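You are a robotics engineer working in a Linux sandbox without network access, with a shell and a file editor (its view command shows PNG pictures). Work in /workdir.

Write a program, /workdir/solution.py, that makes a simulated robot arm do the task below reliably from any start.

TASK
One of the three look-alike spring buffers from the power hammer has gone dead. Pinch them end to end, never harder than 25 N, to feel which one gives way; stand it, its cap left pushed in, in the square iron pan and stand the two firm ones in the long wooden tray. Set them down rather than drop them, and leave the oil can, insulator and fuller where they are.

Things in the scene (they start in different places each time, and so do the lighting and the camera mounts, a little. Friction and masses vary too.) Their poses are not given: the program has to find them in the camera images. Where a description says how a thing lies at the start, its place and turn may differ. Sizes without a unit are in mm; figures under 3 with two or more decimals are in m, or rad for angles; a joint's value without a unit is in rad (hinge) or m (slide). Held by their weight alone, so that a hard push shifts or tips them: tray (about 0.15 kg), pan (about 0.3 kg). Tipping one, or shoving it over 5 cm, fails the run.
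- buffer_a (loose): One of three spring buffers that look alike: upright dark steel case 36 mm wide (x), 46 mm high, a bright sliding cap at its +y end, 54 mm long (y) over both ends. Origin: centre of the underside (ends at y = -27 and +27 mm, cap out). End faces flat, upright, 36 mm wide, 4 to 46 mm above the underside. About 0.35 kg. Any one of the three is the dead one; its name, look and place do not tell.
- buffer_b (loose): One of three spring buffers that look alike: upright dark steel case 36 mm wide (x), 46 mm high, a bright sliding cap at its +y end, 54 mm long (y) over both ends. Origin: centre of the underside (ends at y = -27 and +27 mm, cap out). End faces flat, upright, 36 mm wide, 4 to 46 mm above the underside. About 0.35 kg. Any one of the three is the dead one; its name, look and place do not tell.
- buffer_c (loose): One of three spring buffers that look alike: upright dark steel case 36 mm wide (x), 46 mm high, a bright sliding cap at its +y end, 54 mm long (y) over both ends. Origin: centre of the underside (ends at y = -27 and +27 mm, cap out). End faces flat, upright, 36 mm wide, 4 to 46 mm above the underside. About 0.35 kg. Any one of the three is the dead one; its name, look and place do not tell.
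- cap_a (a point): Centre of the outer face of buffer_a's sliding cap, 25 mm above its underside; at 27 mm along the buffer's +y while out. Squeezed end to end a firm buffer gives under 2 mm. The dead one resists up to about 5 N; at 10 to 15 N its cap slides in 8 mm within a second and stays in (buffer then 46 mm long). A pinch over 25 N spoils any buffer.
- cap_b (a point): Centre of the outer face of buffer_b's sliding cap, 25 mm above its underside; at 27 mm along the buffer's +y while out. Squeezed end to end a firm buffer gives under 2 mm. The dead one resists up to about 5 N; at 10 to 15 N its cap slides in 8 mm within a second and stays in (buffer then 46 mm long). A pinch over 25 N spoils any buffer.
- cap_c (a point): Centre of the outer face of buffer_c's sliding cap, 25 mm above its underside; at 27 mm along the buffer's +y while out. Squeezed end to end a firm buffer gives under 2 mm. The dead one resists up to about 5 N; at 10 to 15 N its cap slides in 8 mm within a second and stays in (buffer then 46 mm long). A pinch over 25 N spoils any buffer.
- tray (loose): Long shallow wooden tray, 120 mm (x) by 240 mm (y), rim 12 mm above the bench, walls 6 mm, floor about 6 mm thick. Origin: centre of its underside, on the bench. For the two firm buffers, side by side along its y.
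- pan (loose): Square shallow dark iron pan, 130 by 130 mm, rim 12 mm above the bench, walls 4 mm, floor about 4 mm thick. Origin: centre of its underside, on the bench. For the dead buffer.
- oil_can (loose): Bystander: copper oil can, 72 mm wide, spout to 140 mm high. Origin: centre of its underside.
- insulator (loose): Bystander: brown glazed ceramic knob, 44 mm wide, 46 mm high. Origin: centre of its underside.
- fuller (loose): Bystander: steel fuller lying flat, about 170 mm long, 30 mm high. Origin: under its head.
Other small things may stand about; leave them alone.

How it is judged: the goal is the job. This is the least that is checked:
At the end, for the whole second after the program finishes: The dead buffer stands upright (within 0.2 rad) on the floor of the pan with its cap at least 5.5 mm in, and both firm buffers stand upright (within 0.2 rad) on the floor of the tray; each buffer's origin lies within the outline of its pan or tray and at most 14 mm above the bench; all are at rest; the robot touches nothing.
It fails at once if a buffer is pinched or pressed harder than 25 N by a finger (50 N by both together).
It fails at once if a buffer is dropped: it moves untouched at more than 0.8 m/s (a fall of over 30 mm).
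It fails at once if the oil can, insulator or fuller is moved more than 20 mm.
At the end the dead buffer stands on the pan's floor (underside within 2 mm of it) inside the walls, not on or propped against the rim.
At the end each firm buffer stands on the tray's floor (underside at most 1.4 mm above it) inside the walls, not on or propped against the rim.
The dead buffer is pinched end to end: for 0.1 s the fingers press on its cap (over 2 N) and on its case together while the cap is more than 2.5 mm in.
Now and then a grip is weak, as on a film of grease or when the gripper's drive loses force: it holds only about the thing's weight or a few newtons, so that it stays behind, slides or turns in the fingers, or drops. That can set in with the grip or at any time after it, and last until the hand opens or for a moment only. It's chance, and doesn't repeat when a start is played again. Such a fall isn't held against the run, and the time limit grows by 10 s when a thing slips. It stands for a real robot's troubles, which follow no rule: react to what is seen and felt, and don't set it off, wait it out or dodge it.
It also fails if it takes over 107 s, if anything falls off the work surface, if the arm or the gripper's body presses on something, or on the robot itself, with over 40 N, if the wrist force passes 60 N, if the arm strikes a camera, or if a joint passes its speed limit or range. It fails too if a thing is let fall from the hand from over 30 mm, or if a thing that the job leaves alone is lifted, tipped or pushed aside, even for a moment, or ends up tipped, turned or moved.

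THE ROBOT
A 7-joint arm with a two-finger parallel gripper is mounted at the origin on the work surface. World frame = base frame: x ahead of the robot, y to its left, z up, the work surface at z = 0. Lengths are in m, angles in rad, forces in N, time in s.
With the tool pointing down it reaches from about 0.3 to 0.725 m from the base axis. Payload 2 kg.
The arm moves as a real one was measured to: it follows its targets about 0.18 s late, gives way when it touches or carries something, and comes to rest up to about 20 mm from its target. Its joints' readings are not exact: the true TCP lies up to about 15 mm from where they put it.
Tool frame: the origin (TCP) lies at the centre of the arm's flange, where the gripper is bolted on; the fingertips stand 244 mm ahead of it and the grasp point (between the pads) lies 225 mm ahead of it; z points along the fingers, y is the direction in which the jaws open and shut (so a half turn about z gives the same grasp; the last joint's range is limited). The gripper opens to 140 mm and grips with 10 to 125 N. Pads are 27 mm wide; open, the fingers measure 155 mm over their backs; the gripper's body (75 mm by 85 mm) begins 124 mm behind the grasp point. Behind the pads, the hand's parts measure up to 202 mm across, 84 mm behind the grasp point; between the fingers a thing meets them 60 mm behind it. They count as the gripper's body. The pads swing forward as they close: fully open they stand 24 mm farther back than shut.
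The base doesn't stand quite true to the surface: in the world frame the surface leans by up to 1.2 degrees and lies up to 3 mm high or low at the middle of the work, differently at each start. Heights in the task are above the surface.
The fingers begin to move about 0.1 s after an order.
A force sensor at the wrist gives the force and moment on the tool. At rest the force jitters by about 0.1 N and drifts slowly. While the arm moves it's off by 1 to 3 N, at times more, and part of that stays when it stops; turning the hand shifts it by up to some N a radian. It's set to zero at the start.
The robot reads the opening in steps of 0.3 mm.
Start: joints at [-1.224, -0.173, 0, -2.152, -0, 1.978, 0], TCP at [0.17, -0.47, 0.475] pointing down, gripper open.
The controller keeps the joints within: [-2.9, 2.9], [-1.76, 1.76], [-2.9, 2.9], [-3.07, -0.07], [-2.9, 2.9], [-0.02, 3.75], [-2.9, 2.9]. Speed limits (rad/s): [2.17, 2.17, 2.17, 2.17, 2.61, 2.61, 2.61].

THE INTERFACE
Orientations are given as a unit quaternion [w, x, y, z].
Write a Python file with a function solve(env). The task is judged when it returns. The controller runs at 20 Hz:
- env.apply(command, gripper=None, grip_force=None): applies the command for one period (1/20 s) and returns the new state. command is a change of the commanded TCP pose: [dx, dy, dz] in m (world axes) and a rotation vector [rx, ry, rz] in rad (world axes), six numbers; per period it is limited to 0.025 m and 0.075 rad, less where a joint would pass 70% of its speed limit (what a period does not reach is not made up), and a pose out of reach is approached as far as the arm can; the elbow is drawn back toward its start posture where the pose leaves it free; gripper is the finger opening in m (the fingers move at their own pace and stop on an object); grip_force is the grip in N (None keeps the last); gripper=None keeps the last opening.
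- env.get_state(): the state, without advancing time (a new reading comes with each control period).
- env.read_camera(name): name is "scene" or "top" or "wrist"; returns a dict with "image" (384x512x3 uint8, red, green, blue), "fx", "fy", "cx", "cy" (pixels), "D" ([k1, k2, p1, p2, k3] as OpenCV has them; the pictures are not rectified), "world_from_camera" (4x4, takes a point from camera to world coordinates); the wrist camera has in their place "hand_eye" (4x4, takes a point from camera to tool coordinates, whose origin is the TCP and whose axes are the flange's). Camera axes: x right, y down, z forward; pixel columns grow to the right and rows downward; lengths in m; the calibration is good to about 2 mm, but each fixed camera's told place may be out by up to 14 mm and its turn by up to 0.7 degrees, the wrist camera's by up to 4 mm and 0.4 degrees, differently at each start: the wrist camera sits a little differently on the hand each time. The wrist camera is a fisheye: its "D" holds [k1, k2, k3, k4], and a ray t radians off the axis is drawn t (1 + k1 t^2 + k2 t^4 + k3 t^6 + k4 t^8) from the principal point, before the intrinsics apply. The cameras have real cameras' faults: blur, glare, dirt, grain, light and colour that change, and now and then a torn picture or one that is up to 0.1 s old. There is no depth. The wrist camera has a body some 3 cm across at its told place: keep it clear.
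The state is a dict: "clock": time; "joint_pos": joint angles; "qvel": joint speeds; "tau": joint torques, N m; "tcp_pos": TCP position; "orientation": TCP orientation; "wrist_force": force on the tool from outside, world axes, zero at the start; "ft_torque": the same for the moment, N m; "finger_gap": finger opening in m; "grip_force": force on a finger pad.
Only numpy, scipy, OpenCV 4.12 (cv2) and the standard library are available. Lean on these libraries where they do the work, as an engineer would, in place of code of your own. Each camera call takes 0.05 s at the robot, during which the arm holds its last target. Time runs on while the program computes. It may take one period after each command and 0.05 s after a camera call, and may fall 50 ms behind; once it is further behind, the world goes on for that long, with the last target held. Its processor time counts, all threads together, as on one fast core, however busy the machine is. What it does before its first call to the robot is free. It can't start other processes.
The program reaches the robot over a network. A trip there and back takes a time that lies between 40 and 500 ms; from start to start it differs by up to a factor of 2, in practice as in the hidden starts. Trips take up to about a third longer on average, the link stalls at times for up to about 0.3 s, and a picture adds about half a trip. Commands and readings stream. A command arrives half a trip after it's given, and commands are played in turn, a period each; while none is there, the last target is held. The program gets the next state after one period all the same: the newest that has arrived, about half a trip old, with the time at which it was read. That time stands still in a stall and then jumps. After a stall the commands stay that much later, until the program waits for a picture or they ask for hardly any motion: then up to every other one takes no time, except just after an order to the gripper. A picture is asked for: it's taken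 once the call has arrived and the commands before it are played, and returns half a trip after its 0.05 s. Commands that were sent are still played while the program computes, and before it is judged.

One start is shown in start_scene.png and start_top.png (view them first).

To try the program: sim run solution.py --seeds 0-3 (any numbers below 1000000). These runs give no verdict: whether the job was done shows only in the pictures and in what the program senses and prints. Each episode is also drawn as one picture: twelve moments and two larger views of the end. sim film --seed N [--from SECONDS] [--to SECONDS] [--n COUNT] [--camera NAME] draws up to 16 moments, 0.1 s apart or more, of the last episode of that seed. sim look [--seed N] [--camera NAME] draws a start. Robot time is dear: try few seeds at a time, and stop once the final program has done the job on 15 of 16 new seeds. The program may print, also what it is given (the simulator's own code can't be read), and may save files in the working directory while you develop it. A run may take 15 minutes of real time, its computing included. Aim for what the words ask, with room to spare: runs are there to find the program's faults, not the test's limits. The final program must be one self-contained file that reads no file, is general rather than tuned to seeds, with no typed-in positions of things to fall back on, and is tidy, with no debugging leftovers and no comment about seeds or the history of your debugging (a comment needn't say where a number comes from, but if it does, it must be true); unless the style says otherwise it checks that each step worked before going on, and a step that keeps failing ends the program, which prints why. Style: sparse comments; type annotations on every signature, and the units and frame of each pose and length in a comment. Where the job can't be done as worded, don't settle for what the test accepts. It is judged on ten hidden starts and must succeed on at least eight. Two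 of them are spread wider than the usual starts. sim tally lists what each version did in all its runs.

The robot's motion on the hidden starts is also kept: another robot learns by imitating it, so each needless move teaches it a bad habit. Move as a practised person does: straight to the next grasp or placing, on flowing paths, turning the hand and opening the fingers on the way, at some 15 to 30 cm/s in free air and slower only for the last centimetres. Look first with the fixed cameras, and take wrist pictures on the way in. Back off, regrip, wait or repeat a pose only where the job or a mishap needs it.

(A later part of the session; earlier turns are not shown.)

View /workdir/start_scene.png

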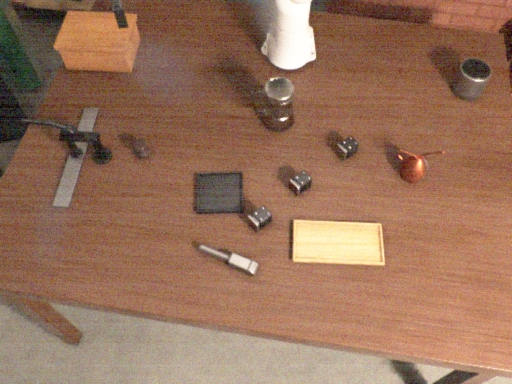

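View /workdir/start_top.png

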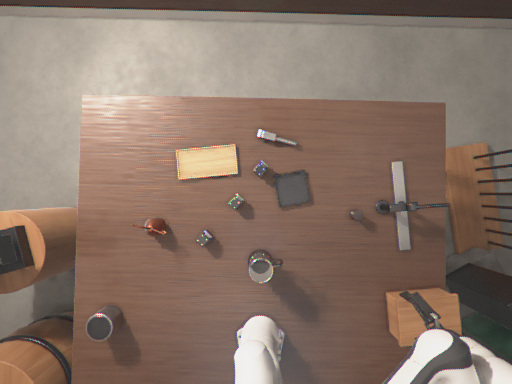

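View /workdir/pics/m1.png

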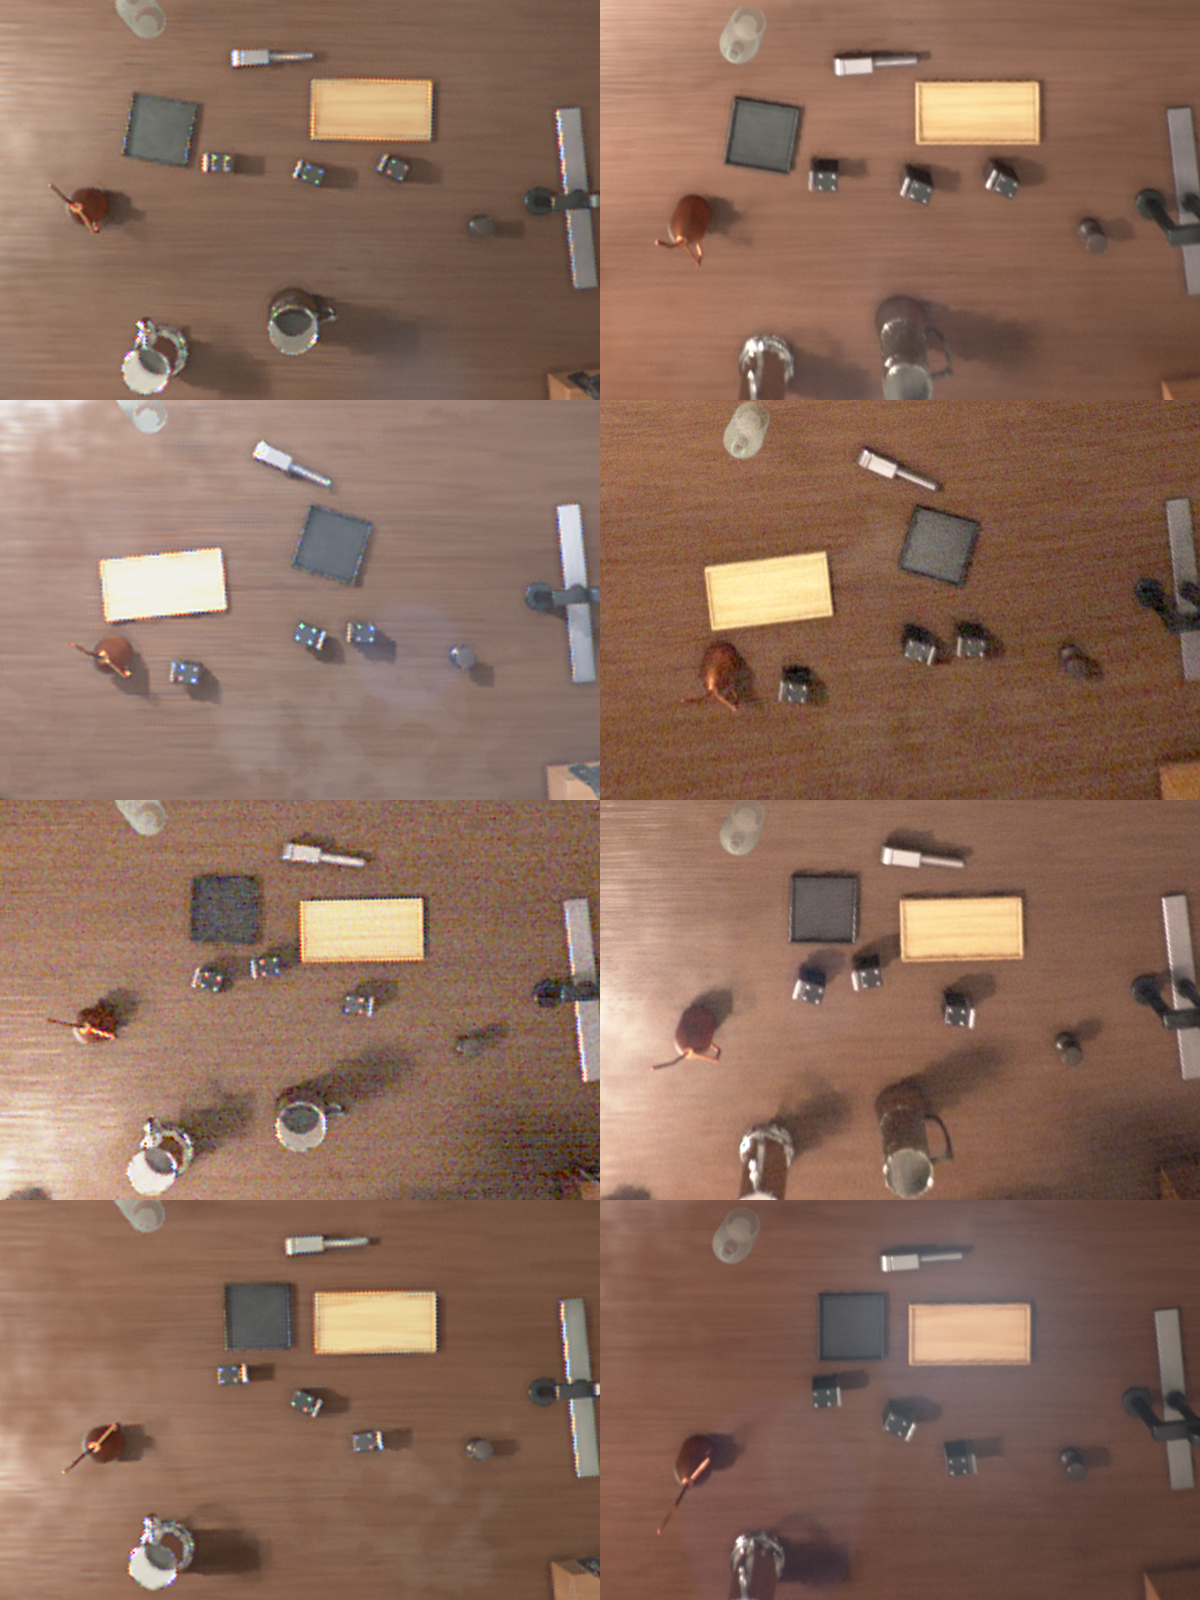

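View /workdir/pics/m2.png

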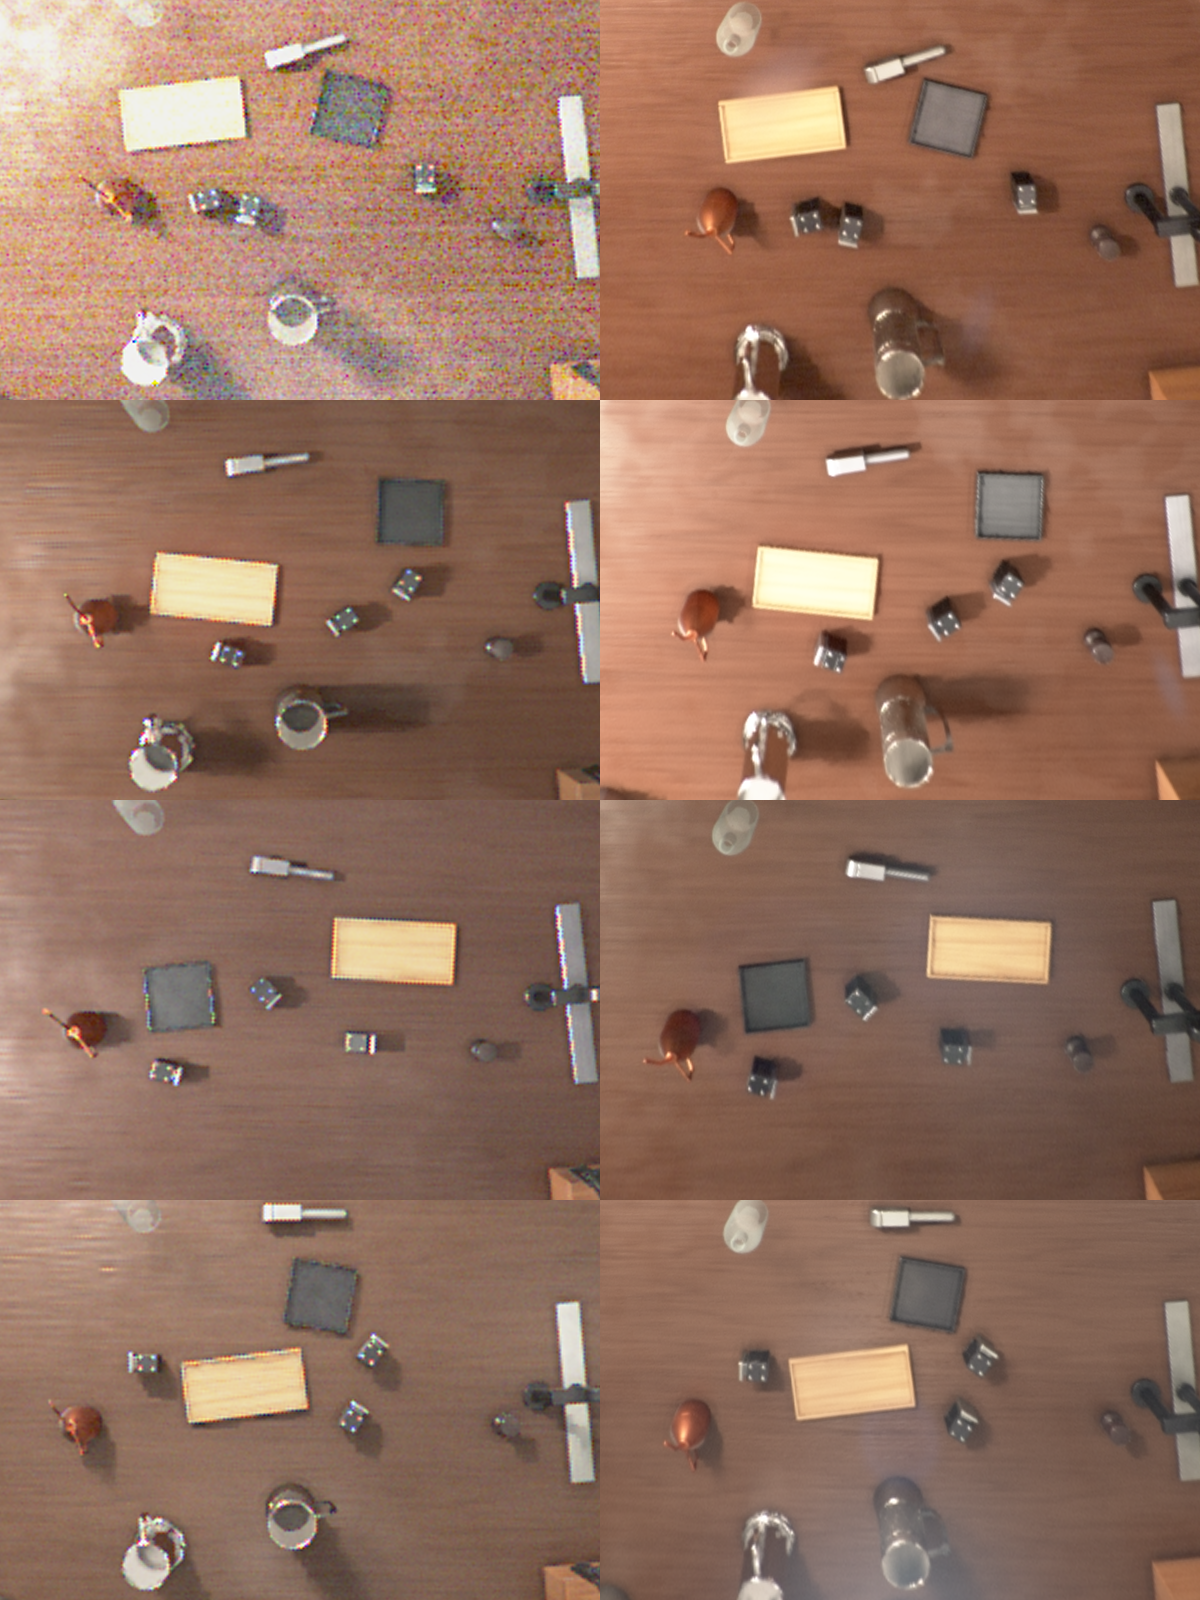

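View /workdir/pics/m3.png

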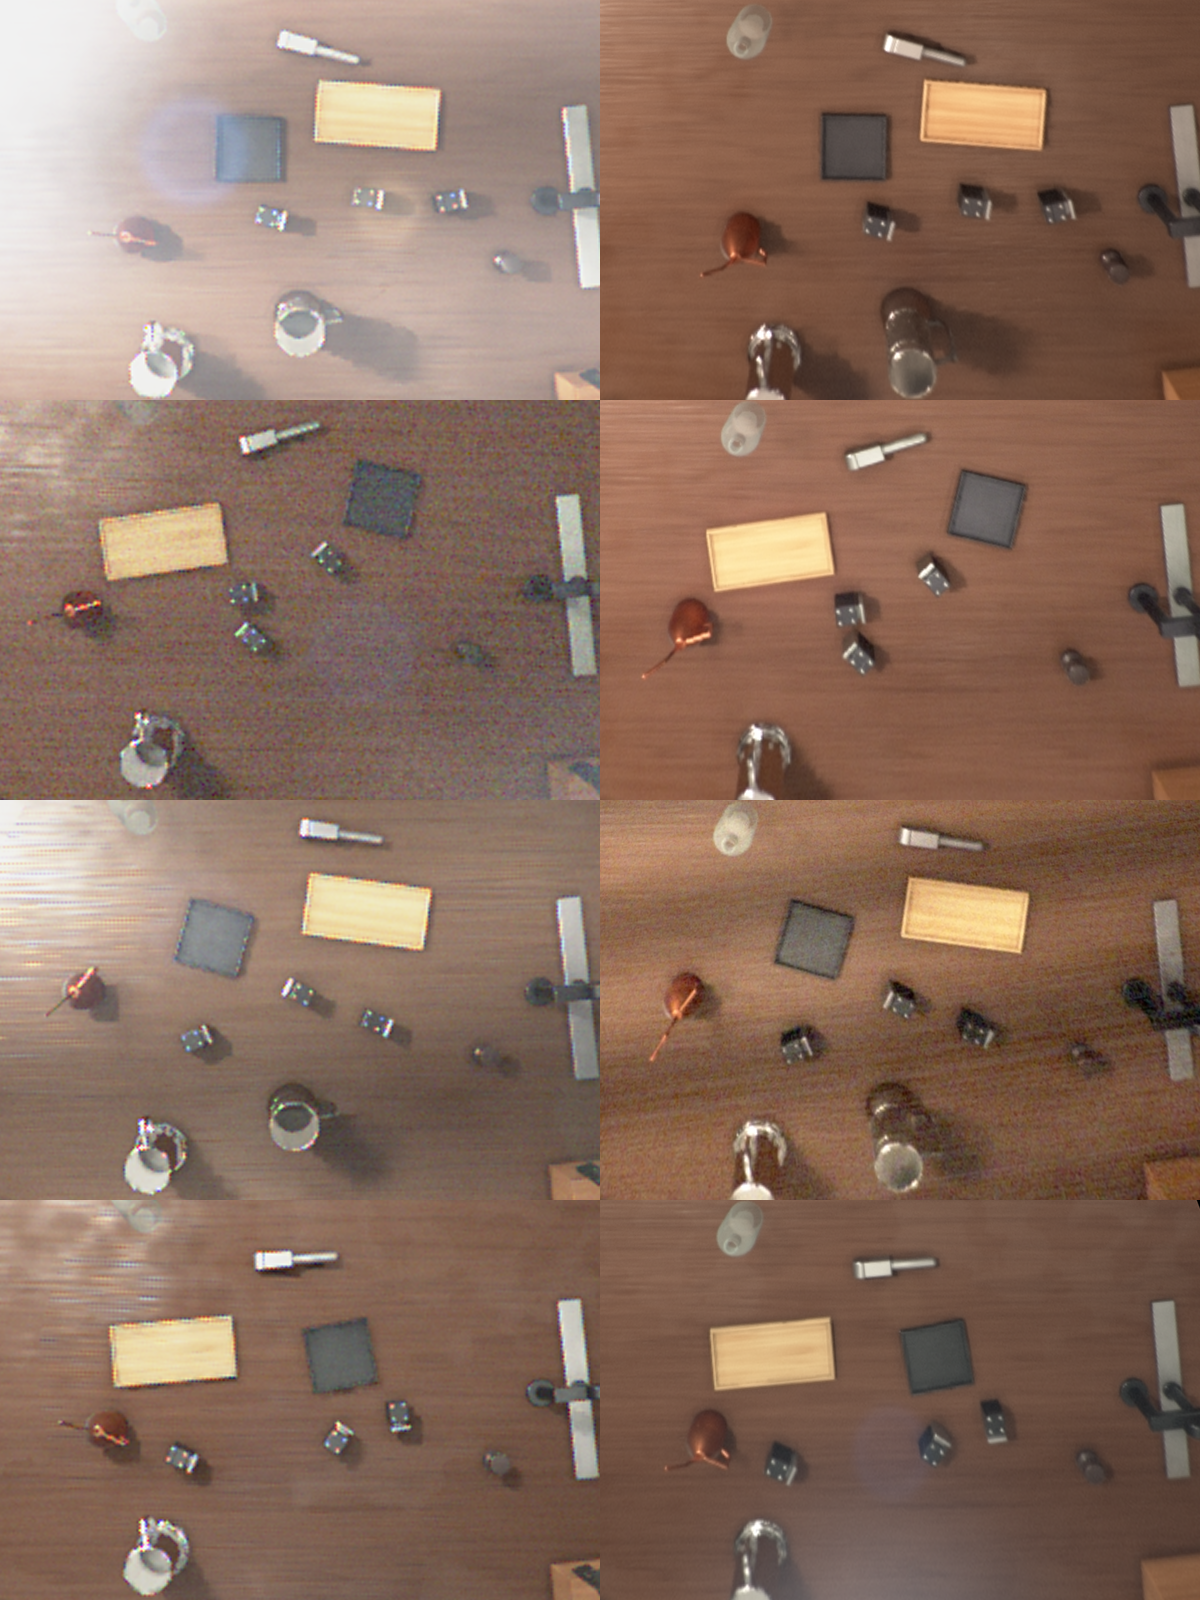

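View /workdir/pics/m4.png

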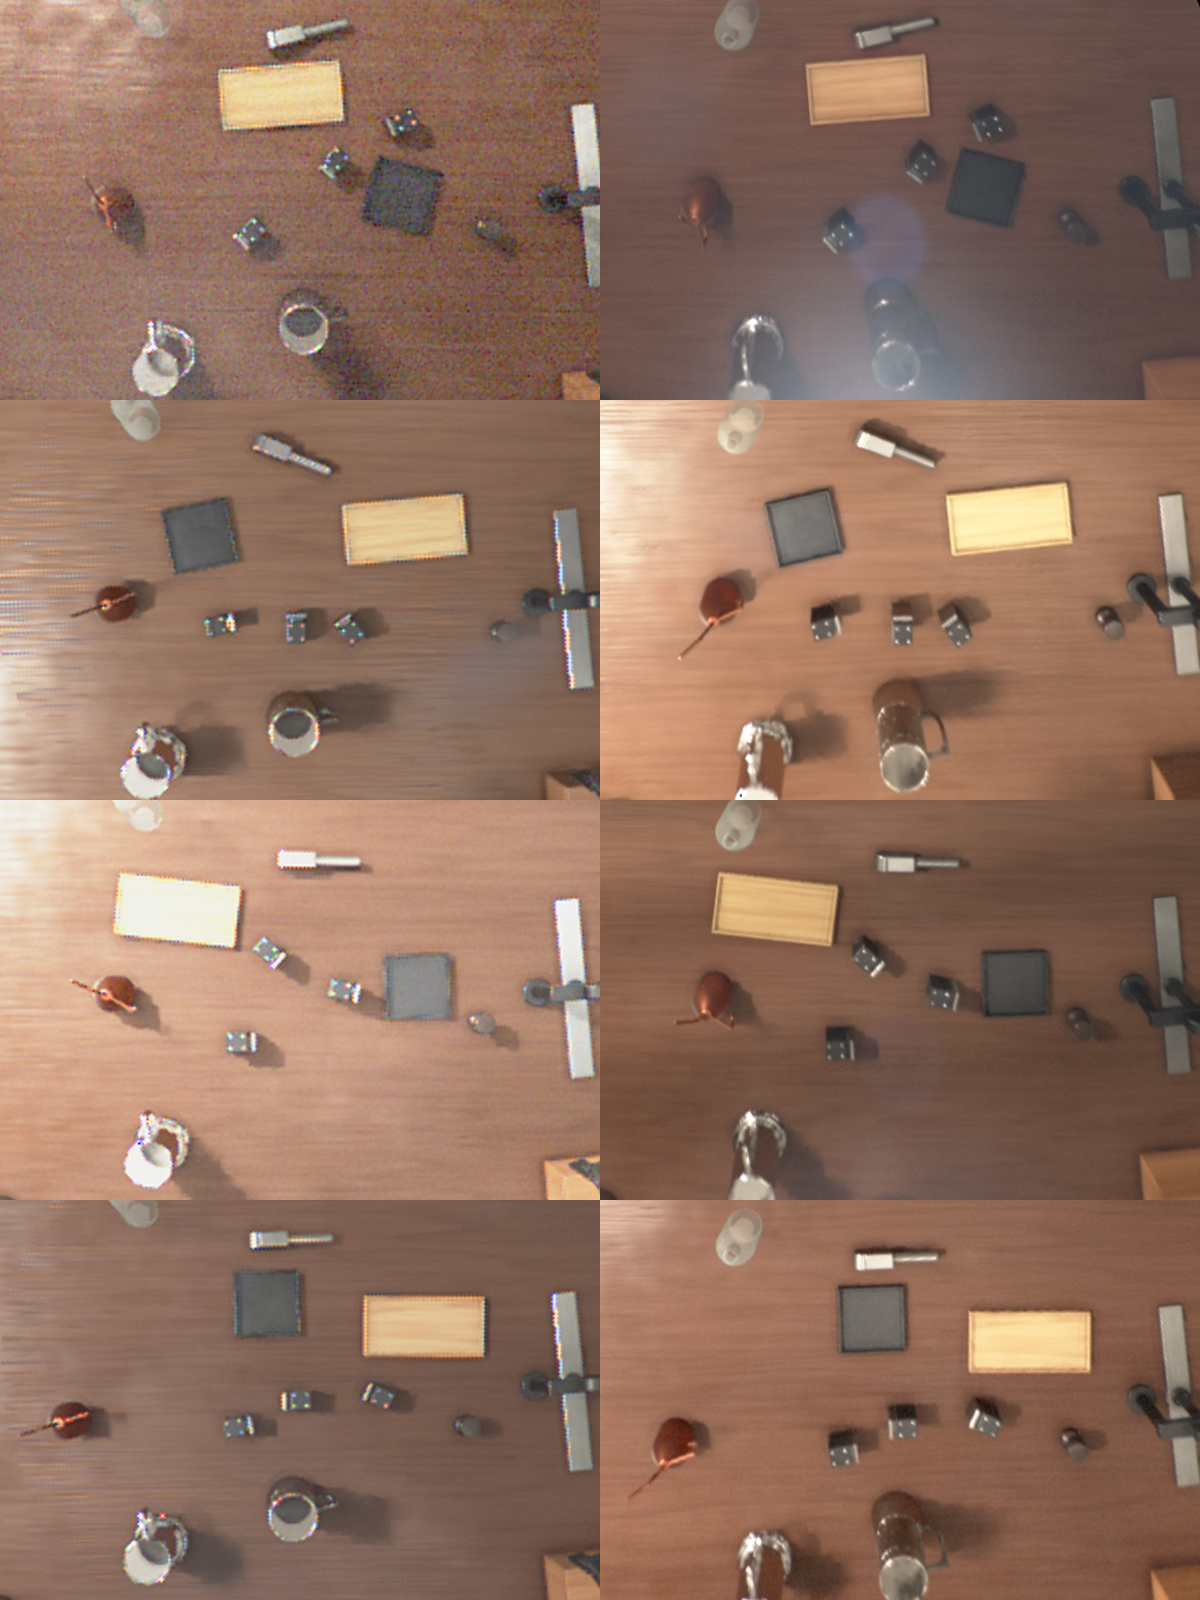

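```bash
cd /workdir; mkdir -p e; cat > ex1.py <<'E'
import numpy as np, pickle
from scipy.spatial.transform import Rotation as Ro
def down(y): return Ro.from_euler('z',y)*Ro.from_euler('x',np.pi)
def solve(env):
    s=env.get_state(); log=[]; pics=[]
    st={'p':s['tcp_pos'].copy(),'R':Ro.from_quat(s['orientation'],scalar_first=True)}
    def step(p,R,g=None,f=None):
        s=env.apply(np.r_[p-st['p'],(R*st['R'].inv()).as_rotvec()],g,f); st['p']=p; st['R']=R
        log.append((p,R.as_quat(),s)); return s
    def move(p,yaw,T,g=None):
        p=np.array(p); p0=st['p']; R0=st['R']; rv=(down(yaw)*R0.inv()).as_rotvec(); n=int(T*20)
        for i in range(1,n+1):
            u=i/n; u=u*u*(3-2*u); step(p0+(p-p0)*u,Ro.from_rotvec(rv*u)*R0,g)
    def hold(n,g=None,f=None):
        for i in range(n): step(st['p'],st['R'],g,f)
    def pic():
        c=env.read_camera('wrist'); pics.append((c,env.get_state(),len(log)))
    move([0.407,-0.232,0.40],-1.05,2.0,0.08); pic(); hold(15); pic()
    move([0.407,-0.232,0.34],-1.05,0.7); hold(15); pic()
    move([0.482,-0.077,0.34],-0.26,1.3); hold(20); pic()
    move([0.482,-0.077,0.31],-0.26,0.6); hold(15); pic()
    move([0.482,-0.077,0.34],-0.26,0.6)
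    move([0.586,0.095,0.34],-0.9,1.3); hold(20); pic()
    hold(20,0.054,14); pic(); hold(25,0.0,14); pic(); hold(20,0.08)
    pickle.dump((log,pics),open('/workdir/e/ex1.pkl','wb'))
E
sim run ex1.py --seeds 0; python3 - <<'E'
import pickle,numpy as np,cv2
from scipy.spatial.transform import Rotation as Ro
np.set_printoptions(precision=1,suppress=True,linewidth=200)
log,pics=pickle.load(open('e/ex1.pkl','rb'))
for i,(p,q,s) in enumerate(log):
    if i%3==0: print(i,round(s['clock'],3),p*1e3,(s['tcp_pos']-p)*1e3,np.degrees((Ro.from_quat(s['orientation'],scalar_first=True)*Ro.from_quat(q).inv()).as_rotvec()),s['wrist_force'],round(s['finger_gap']*1e3,1),round(s['grip_force'],1))
for c,s,k in pics: print(k,s['clock'],log[k-1][2]['clock'],log[k][2]['clock'],c.keys())
ims=[c['image'] for c,_,_ in pics]
cv2.imwrite('pics/w.png',np.vstack([np.hstack(ims[i:i+2]) for i in range(0,8,2)])[...,::-1])
cv2.imwrite('pics/wz.png',np.vstack([np.hstack([cv2.resize(m[130:270,175:335],None,fx=4,fy=4,interpolation=cv2.INTER_CUBIC) for m in ims[i:i+2]]) for i in range(2,8,2)])[...,::-1])
E
```

View /workdir/pics/w.png

View /workdir/pics/wz.png

```text
seed 0: ran (18.22 s)
  peaks (forces smoothed over 0.04 s; joint_speed as a share of its limit): {'wrist_N': 1.06, 'joint_speed': 0.44}
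seed 0 drawn, picture: /workdir/pics/film_21_0.png
1 run
0 0.0 [ 170.1 -469.1  473.3] [-0.4 -0.4  0.1] [ 0.  0. -0.] [0. 0. 0.] 140.1 0.0
3 0.117 [ 176.3 -462.9  471.4] [-6.6 -6.7  2.1] [ 0.   0.  -0.3] [ 0.1 -0.1 -0. ] 140.1 0.0
6 0.258 [ 189.  -450.3  467.5] [-19.3 -19.3   5.9] [ 0.   0.  -0.8] [ 0.1 -0.2 -0.3] 128.1 0.0
9 0.392 [ 206.8 -432.4  462. ] [-36.1 -36.3  10.4] [ 0.1  0.1 -1.4] [-1.3 -0.5  0.6] 94.9 0.0
12 0.55 [ 228.6 -410.6  455.2] [-49.6 -53.2  12.8] [ 0.6  0.4 -1.4] [-0.8  0.1 -1. ] 80.1 0.0
15 0.717 [ 253.2 -385.9  447.6] [-56.4 -65.8  13.6] [ 0.9  0.8 -1.4] [-1.5 -1.4 -0.1] 80.1 0.0
18 0.833 [ 279.5 -359.7  439.5] [-65.6 -78.   16.7] [ 1.   0.9 -1.8] [-1.9 -1.2  0.1] 80.1 0.0
21 1.017 [ 306.1 -333.   431.2] [-61.7 -75.6  16.9] [ 0.9  0.9 -1.7] [ 1.3  0.2 -0.1] 80.1 0.0
24 1.158 [ 331.9 -307.2  423.2] [-62.6 -75.9  18. ] [ 0.8  0.9 -1.7] [ 0.5  0.4 -0. ] 80.1 0.0
27 1.308 [ 355.7 -283.3  415.9] [-59.7 -71.8  17.3] [ 0.7  0.9 -1.6] [-2.2  0.6 -0.9] 80.1 0.0
30 1.45 [ 376.4 -262.7  409.5] [-55.5 -66.2  15.8] [ 0.6  1.  -1.4] [ 0.2 -1.5 -0.4] 80.1 0.0
33 1.608 [ 392.6 -246.4  404.5] [-46.8 -53.7  13.6] [ 0.3  0.9 -0.9] [0.2 2.  0.7] 80.1 0.0
36 1.775 [ 403.2 -235.8  401.2] [-35.8 -36.6  12. ] [-0.1  0.8 -0.3] [-0.1  1.8 -0.7] 80.1 0.0
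39 1.908 [ 407. -232.  400.] [-26.2 -23.7   9.9] [-0.4  0.8  0.2] [ 0.7 -0.   0.4] 80.1 0.0
42 2.425 [ 407. -232.  400.] [-4.2  1.6 -1.4] [-0.2  0.6  1.1] [-0.3 -0.  -0.4] 80.1 0.0
45 2.558 [ 407. -232.  400.] [-4.2  1.6 -1.4] [-0.2  0.6  1.1] [-0.3 -0.1 -0.2] 80.1 0.0
48 2.708 [ 407. -232.  400.] [-4.3  1.4 -1.3] [-0.2  0.6  1.1] [-0.3  0.1 -0.4] 80.1 0.0
51 2.842 [ 407. -232.  400.] [-4.5  1.1 -1. ] [-0.1  0.5  1. ] [-0.2 -0.1 -0.1] 80.1 0.0
54 3.042 [ 407. -232.  400.] [-4.5  1.3 -0.6] [0.1 0.4 1. ] [-0.1  0.1  0. ] 80.1 0.0
57 3.525 [ 407.  -232.   392.9] [-4.4  1.5  6.6] [0.4 0.2 0.9] [-0.2  0.1 -0.2] 80.1 0.0
60 3.667 [ 407.  -232.   376.4] [-4.4  1.4 23.1] [0.4 0.2 0.9] [-0.3  0.  -0.1] 80.1 0.0
63 3.808 [ 407.  -232.   357.5] [-3.9  1.2 41. ] [0.5 0.1 0.8] [-0.2 -0.1  0.2] 80.1 0.0
66 3.983 [ 407.  -232.   343.3] [-2.2  0.5 44.9] [ 0.5 -0.2  0.8] [-0.8  0.2  1.3] 80.1 0.0
69 4.133 [ 407. -232.  340.] [-1.7 -0.  29.4] [ 0.6 -0.2  0.7] [-0.1 -2.2 -0.3] 80.1 0.0
72 4.275 [ 407. -232.  340.] [-1.5 -0.3 11. ] [ 0.8 -0.1  0.7] [ 0.2 -0.2  0. ] 80.1 0.0
75 4.425 [ 407. -232.  340.] [-1.1 -0.7 -0.4] [1.  0.2 0.7] [-0.7  0.1 -1.1] 80.1 0.0
78 4.583 [ 407. -232.  340.] [-0.8 -0.8 -2. ] [1.  0.2 0.7] [-0.1 -0.  -0.1] 80.1 0.0
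81 4.725 [ 407. -232.  340.] [-0.6 -0.7 -1.9] [1.  0.2 0.7] [-0.2  0.1 -0. ] 80.1 0.0
84 5.208 [ 407.3 -231.3  340. ] [-0.9 -1.3 -1.7] [1.  0.1 0.5] [-0.3 -0.1 -0. ] 80.1 0.0
87 5.35 [ 411.8 -222.1  340. ] [ -5.4 -10.5  -1.7] [ 1.   0.2 -2.1] [-0.2  0.1  0.2] 80.1 0.0
90 5.5 [ 420.4 -204.3  340. ] [-14.  -28.3  -1.7] [ 1.   0.2 -7.3] [-0.6 -0.4 -0. ] 80.1 0.0
93 5.658 [ 431.7 -180.9  340. ] [-23.1 -47.8  -1.7] [  0.9   0.3 -13.5] [-0.4 -0.5  0.3] 80.1 0.0
96 5.808 [ 444.5 -154.5  340. ] [-28.7 -60.8  -1.7] [  0.7   0.4 -18.4] [ 0.3 -1.1  0.7] 80.1 0.0
99 5.967 [ 457.3 -128.1  340. ] [-30.6 -64.8  -1.7] [  0.7   0.5 -20.1] [ 1.5 -0.3  1.9] 80.1 0.0
102 6.1 [ 468.6 -104.7  340. ] [-32.  -64.9  -1.8] [  0.5   0.5 -20.6] [0.3 0.6 0.8] 80.1 0.0
105 6.258 [477.2 -86.9 340. ] [-29.8 -52.8  -1.7] [  0.4   0.4 -17.8] [-2.2 -1.2  0.6] 80.1 0.0
108 6.4 [481.7 -77.7 340. ] [-25.9 -36.9  -1.1] [  0.3   0.3 -13.6] [-0.8  0.9 -1.1] 80.1 0.0
111 6.558 [482. -77. 340.] [-17.7 -16.4  -0.3] [ 0.3  0.1 -7.8] [-2.6 -1.4 -0.1] 80.1 0.0
114 6.7 [482. -77. 340.] [-11.3  -3.5  -0.4] [ 0.4  0.  -3.8] [1.1 0.2 0.8] 80.1 0.0
117 6.867 [482. -77. 340.] [-7.3  3.1 -1.2] [ 0.4  0.  -1.8] [-0.5  0.4  0.5] 80.1 0.0
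120 7.0 [482. -77. 340.] [-6.6  3.4 -1.6] [ 0.4  0.1 -1.5] [-0.8  0.   0.1] 80.1 0.0
123 7.158 [482. -77. 340.] [-6.6  2.5 -1.6] [ 0.4  0.1 -1.4] [-0.7  0.1  0.4] 80.1 0.0
126 7.308 [482. -77. 340.] [-6.7  2.2 -1.6] [ 0.4  0.1 -1.4] [-0.7 -0.1 -0.1] 80.1 0.0
129 7.458 [482. -77. 340.] [-6.6  2.4 -1.5] [ 0.4  0.1 -1.3] [-0.8 -0.  -0.1] 80.1 0.0
132 7.967 [482.  -77.  335.3] [-6.7  2.4  3.3] [ 0.4  0.1 -1.3] [-0.6 -0.1 -0.2] 80.1 0.0
135 8.1 [482. -77. 325.] [-6.7  2.3 13.5] [ 0.4  0.1 -1.3] [-0.5  0.1  0.1] 80.1 0.0
138 8.267 [482.  -77.  314.7] [-6.5  2.2 22.5] [ 0.5  0.1 -1.2] [-0.7 -0.1  0.3] 80.1 0.0
141 8.417 [482. -77. 310.] [-4.9  1.9 21.6] [ 0.5  0.1 -1.1] [-1.2 -0.3  0.7] 80.1 0.0
144 8.567 [482. -77. 310.] [-2.7  1.4 12. ] [ 0.6  0.2 -1. ] [-0.2 -0.5 -0.7] 80.1 0.0
147 8.708 [482. -77. 310.] [-1.   0.8  3. ] [ 0.6  0.3 -0.9] [-0.6 -0.9  0.2] 80.1 0.0
150 8.858 [482. -77. 310.] [-0.5  0.6 -1.3] [ 0.7  0.5 -0.9] [-0.9 -0.2 -0.7] 80.1 0.0
153 8.983 [482. -77. 310.] [-0.5  0.7 -1.4] [ 0.7  0.5 -0.9] [-1.  -0.3  0.3] 80.1 0.0
156 9.142 [482. -77. 310.] [-0.4  0.8 -1.4] [ 0.7  0.5 -0.9] [-0.8 -0.1  0.2] 80.1 0.0
159 9.642 [482.  -77.  314.7] [-0.4  0.8 -6.1] [ 0.7  0.5 -0.9] [-0.7 -0.3  0. ] 80.1 0.0
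162 9.767 [482. -77. 325.] [ -0.4   0.8 -16.4] [ 0.7  0.5 -0.9] [-1.  -0.2  0.1] 80.1 0.0
165 9.933 [482.  -77.  335.3] [ -0.4   0.8 -26.7] [ 0.7  0.5 -0.9] [-1.  -0.2 -0.2] 80.1 0.0
168 10.075 [482. -77. 340.] [ -0.1   0.8 -29.2] [ 0.6  0.2 -0.9] [-0.9  0.5 -0.7] 80.1 0.0
171 10.233 [485.8 -70.7 340. ] [ -3.1  -5.6 -21.2] [ 0.5 -0.3  0.5] [-1.8  0.6 -0.1] 80.1 0.0
174 10.383 [496.1 -53.7 340. ] [-13.3 -22.5 -11.7] [ 0.4 -0.5  4.1] [-0.8 -0.2  0. ] 80.1 0.0
177 10.508 [510.8 -29.4 340. ] [-27.9 -45.8  -7.6] [ 0.3 -0.7  9.4] [-0.9 -0.9  0.6] 80.1 0.0
180 10.675 [528.   -0.9 340. ] [-42.3 -65.8  -5.3] [ 0.2 -0.8 13.8] [-0.7 -1.8  1.2] 80.1 0.0
183 10.842 [545.9  28.7 340. ] [-50.9 -73.   -1.6] [ 0.2 -1.1 15.5] [-1.6 -2.1 -1.4] 80.1 0.0
186 10.942 [562.5  56.2 340. ] [-58.4 -81.8  -0.2] [ 0.3 -1.2 17.8] [-0.2 -1.4 -0.4] 80.1 0.0
189 11.133 [575.9  78.4 340. ] [-50.6 -65.2   0.1] [ 0.4 -1.2 14.9] [-1.3 -0.6  0.6] 80.1 0.0
192 11.292 [584.2  92.1 340. ] [-40.7 -48.6  -0.7] [ 0.5 -1.1 11.5] [-1.3 -0.5  0.2] 80.1 0.0
195 11.408 [586.  95. 340.] [-30.1 -31.8  -1.4] [ 0.6 -1.   8. ] [ 0.6 -1.4 -1.8] 80.1 0.0
198 11.575 [586.  95. 340.] [-15.9 -10.2  -2.5] [ 0.7 -0.8  3.6] [0.2 0.8 0.2] 80.1 0.0
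201 11.733 [586.  95. 340.] [-8.4 -0.3 -3.7] [ 0.9 -0.6  1.6] [0.8 0.  0.2] 80.1 0.0
204 11.892 [586.  95. 340.] [-5.8 -0.  -4.3] [ 0.9 -0.5  1.1] [ 0.1 -0.4 -0.4] 80.1 0.0
207 12.0 [586.  95. 340.] [-5.3 -1.5 -4.1] [ 0.8 -0.5  0.9] [-0.1 -0.4 -0.4] 80.1 0.0
210 12.192 [586.  95. 340.] [-5.  -2.3 -4. ] [ 0.7 -0.6  0.9] [-0.3 -0.  -0.1] 80.1 0.0
213 12.333 [586.  95. 340.] [-5.1 -1.9 -4. ] [ 0.6 -0.6  0.9] [-0.3  0.3  0.1] 80.1 0.0
216 12.833 [586.  95. 340.] [-5.  -1.8 -4.2] [ 0.4 -0.6  0.9] [-0.2  0.2  0.1] 80.1 0.0
219 12.967 [586.  95. 340.] [-5.  -1.8 -4.2] [ 0.4 -0.6  0.9] [-0.2  0.1  0.2] 80.1 0.0
222 13.142 [586.  95. 340.] [-4.9 -1.9 -4.1] [ 0.4 -0.6  0.9] [-0.1  0.  -0.1] 59.7 0.0
225 13.283 [586.  95. 340.] [-4.9 -1.9 -4.2] [ 0.3 -0.6  0.9] [-0.3 -0.  -0.1] 54.1 0.0
228 13.433 [586.  95. 340.] [-4.9 -1.8 -4.2] [ 0.3 -0.6  0.9] [-0.6  0.2  0.1] 54.1 0.0
231 13.583 [586.  95. 340.] [-4.9 -1.8 -4.2] [ 0.2 -0.6  0.9] [-0.4  0.2  0. ] 54.1 0.0
234 13.733 [586.  95. 340.] [-4.9 -1.8 -4.3] [ 0.1 -0.6  0.9] [-0.4  0.1  0. ] 54.1 0.0
237 14.217 [586.  95. 340.] [-4.8 -1.8 -4.3] [ 0.  -0.6  0.9] [-0.4  0.1  0. ] 54.1 0.0
240 14.4 [586.  95. 340.] [-4.8 -1.8 -4.3] [ 0.  -0.6  0.9] [-0.3  0.  -0.2] 48.0 0.0
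243 14.525 [586.  95. 340.] [-4.8 -1.9 -4.3] [-0.  -0.7  0.9] [-0.4  0.1  0.2] 17.0 0.0
246 14.683 [586.  95. 340.] [-4.8 -1.9 -4.3] [-0.1 -0.7  0.9] [-0.4  0.1 -0.1] 0.0 0.0
249 14.85 [586.  95. 340.] [-4.8 -1.8 -4.3] [-0.1 -0.7  0.9] [-0.4  0.  -0.1] 0.0 0.0
252 14.975 [586.  95. 340.] [-4.8 -1.8 -4.3] [-0.1 -0.7  0.9] [-0.4  0.2 -0.1] 0.0 0.0
255 15.133 [586.  95. 340.] [-4.8 -1.9 -4.3] [-0.2 -0.7  0.9] [-0.5  0.1 -0. ] 0.0 0.0
258 15.283 [586.  95. 340.] [-4.8 -1.9 -4.4] [-0.2 -0.7  0.9] [-0.3  0.1  0. ] 0.0 0.0
261 15.75 [586.  95. 340.] [-4.8 -1.9 -4.4] [-0.3 -0.7  0.9] [-0.2 -0.  -0.1] 0.0 0.0
264 15.9 [586.  95. 340.] [-4.8 -1.9 -4.4] [-0.3 -0.7  0.9] [-0.2  0.  -0.1] 0.0 0.0
267 16.067 [586.  95. 340.] [-4.7 -1.9 -4.4] [-0.3 -0.7  0.9] [-0.2 -0.  -0.1] 26.5 0.0
270 16.217 [586.  95. 340.] [-4.7 -1.9 -4.4] [-0.3 -0.7  0.9] [-0.3  0.   0.1] 63.9 0.0
273 16.375 [586.  95. 340.] [-4.7 -1.9 -4.4] [-0.4 -0.7  0.9] [-0.5 -0.1 -0.1] 80.1 0.0
276 16.525 [586.  95. 340.] [-4.7 -1.9 -4.4] [-0.4 -0.7  0.9] [-0.3  0.2  0. ] 80.1 0.0
279 16.683 [586.  95. 340.] [-4.7 -1.9 -4.4] [-0.4 -0.7  0.9] [-0.4  0.2 -0.2] 80.1 0.0
40 2.2833 1.9083 2.3083 dict_keys(['image', 'fx', 'fy', 'cx', 'cy', 'D', 'hand_eye'])
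55 3.3667 3.0417 3.425 dict_keys(['image', 'fx', 'fy', 'cx', 'cy', 'D', 'hand_eye'])
84 5.1667 4.8333 5.2083 dict_keys(['image', 'fx', 'fy', 'cx', 'cy', 'D', 'hand_eye'])
130 7.7583 7.4583 7.8083 dict_keys(['image', 'fx', 'fy', 'cx', 'cy', 'D', 'hand_eye'])
157 9.45 9.1417 9.5083 dict_keys(['image', 'fx', 'fy', 'cx', 'cy', 'D', 'hand_eye'])
215 12.7417 12.3833 12.7917 dict_keys(['image', 'fx', 'fy', 'cx', 'cy', 'D', 'hand_eye'])
235 14.1 13.7333 14.125 dict_keys(['image', 'fx', 'fy', 'cx', 'cy', 'D', 'hand_eye'])
260 15.6667 15.35 15.7167 dict_keys(['image', 'fx', 'fy', 'cx', 'cy', 'D', 'hand_eye'])
```

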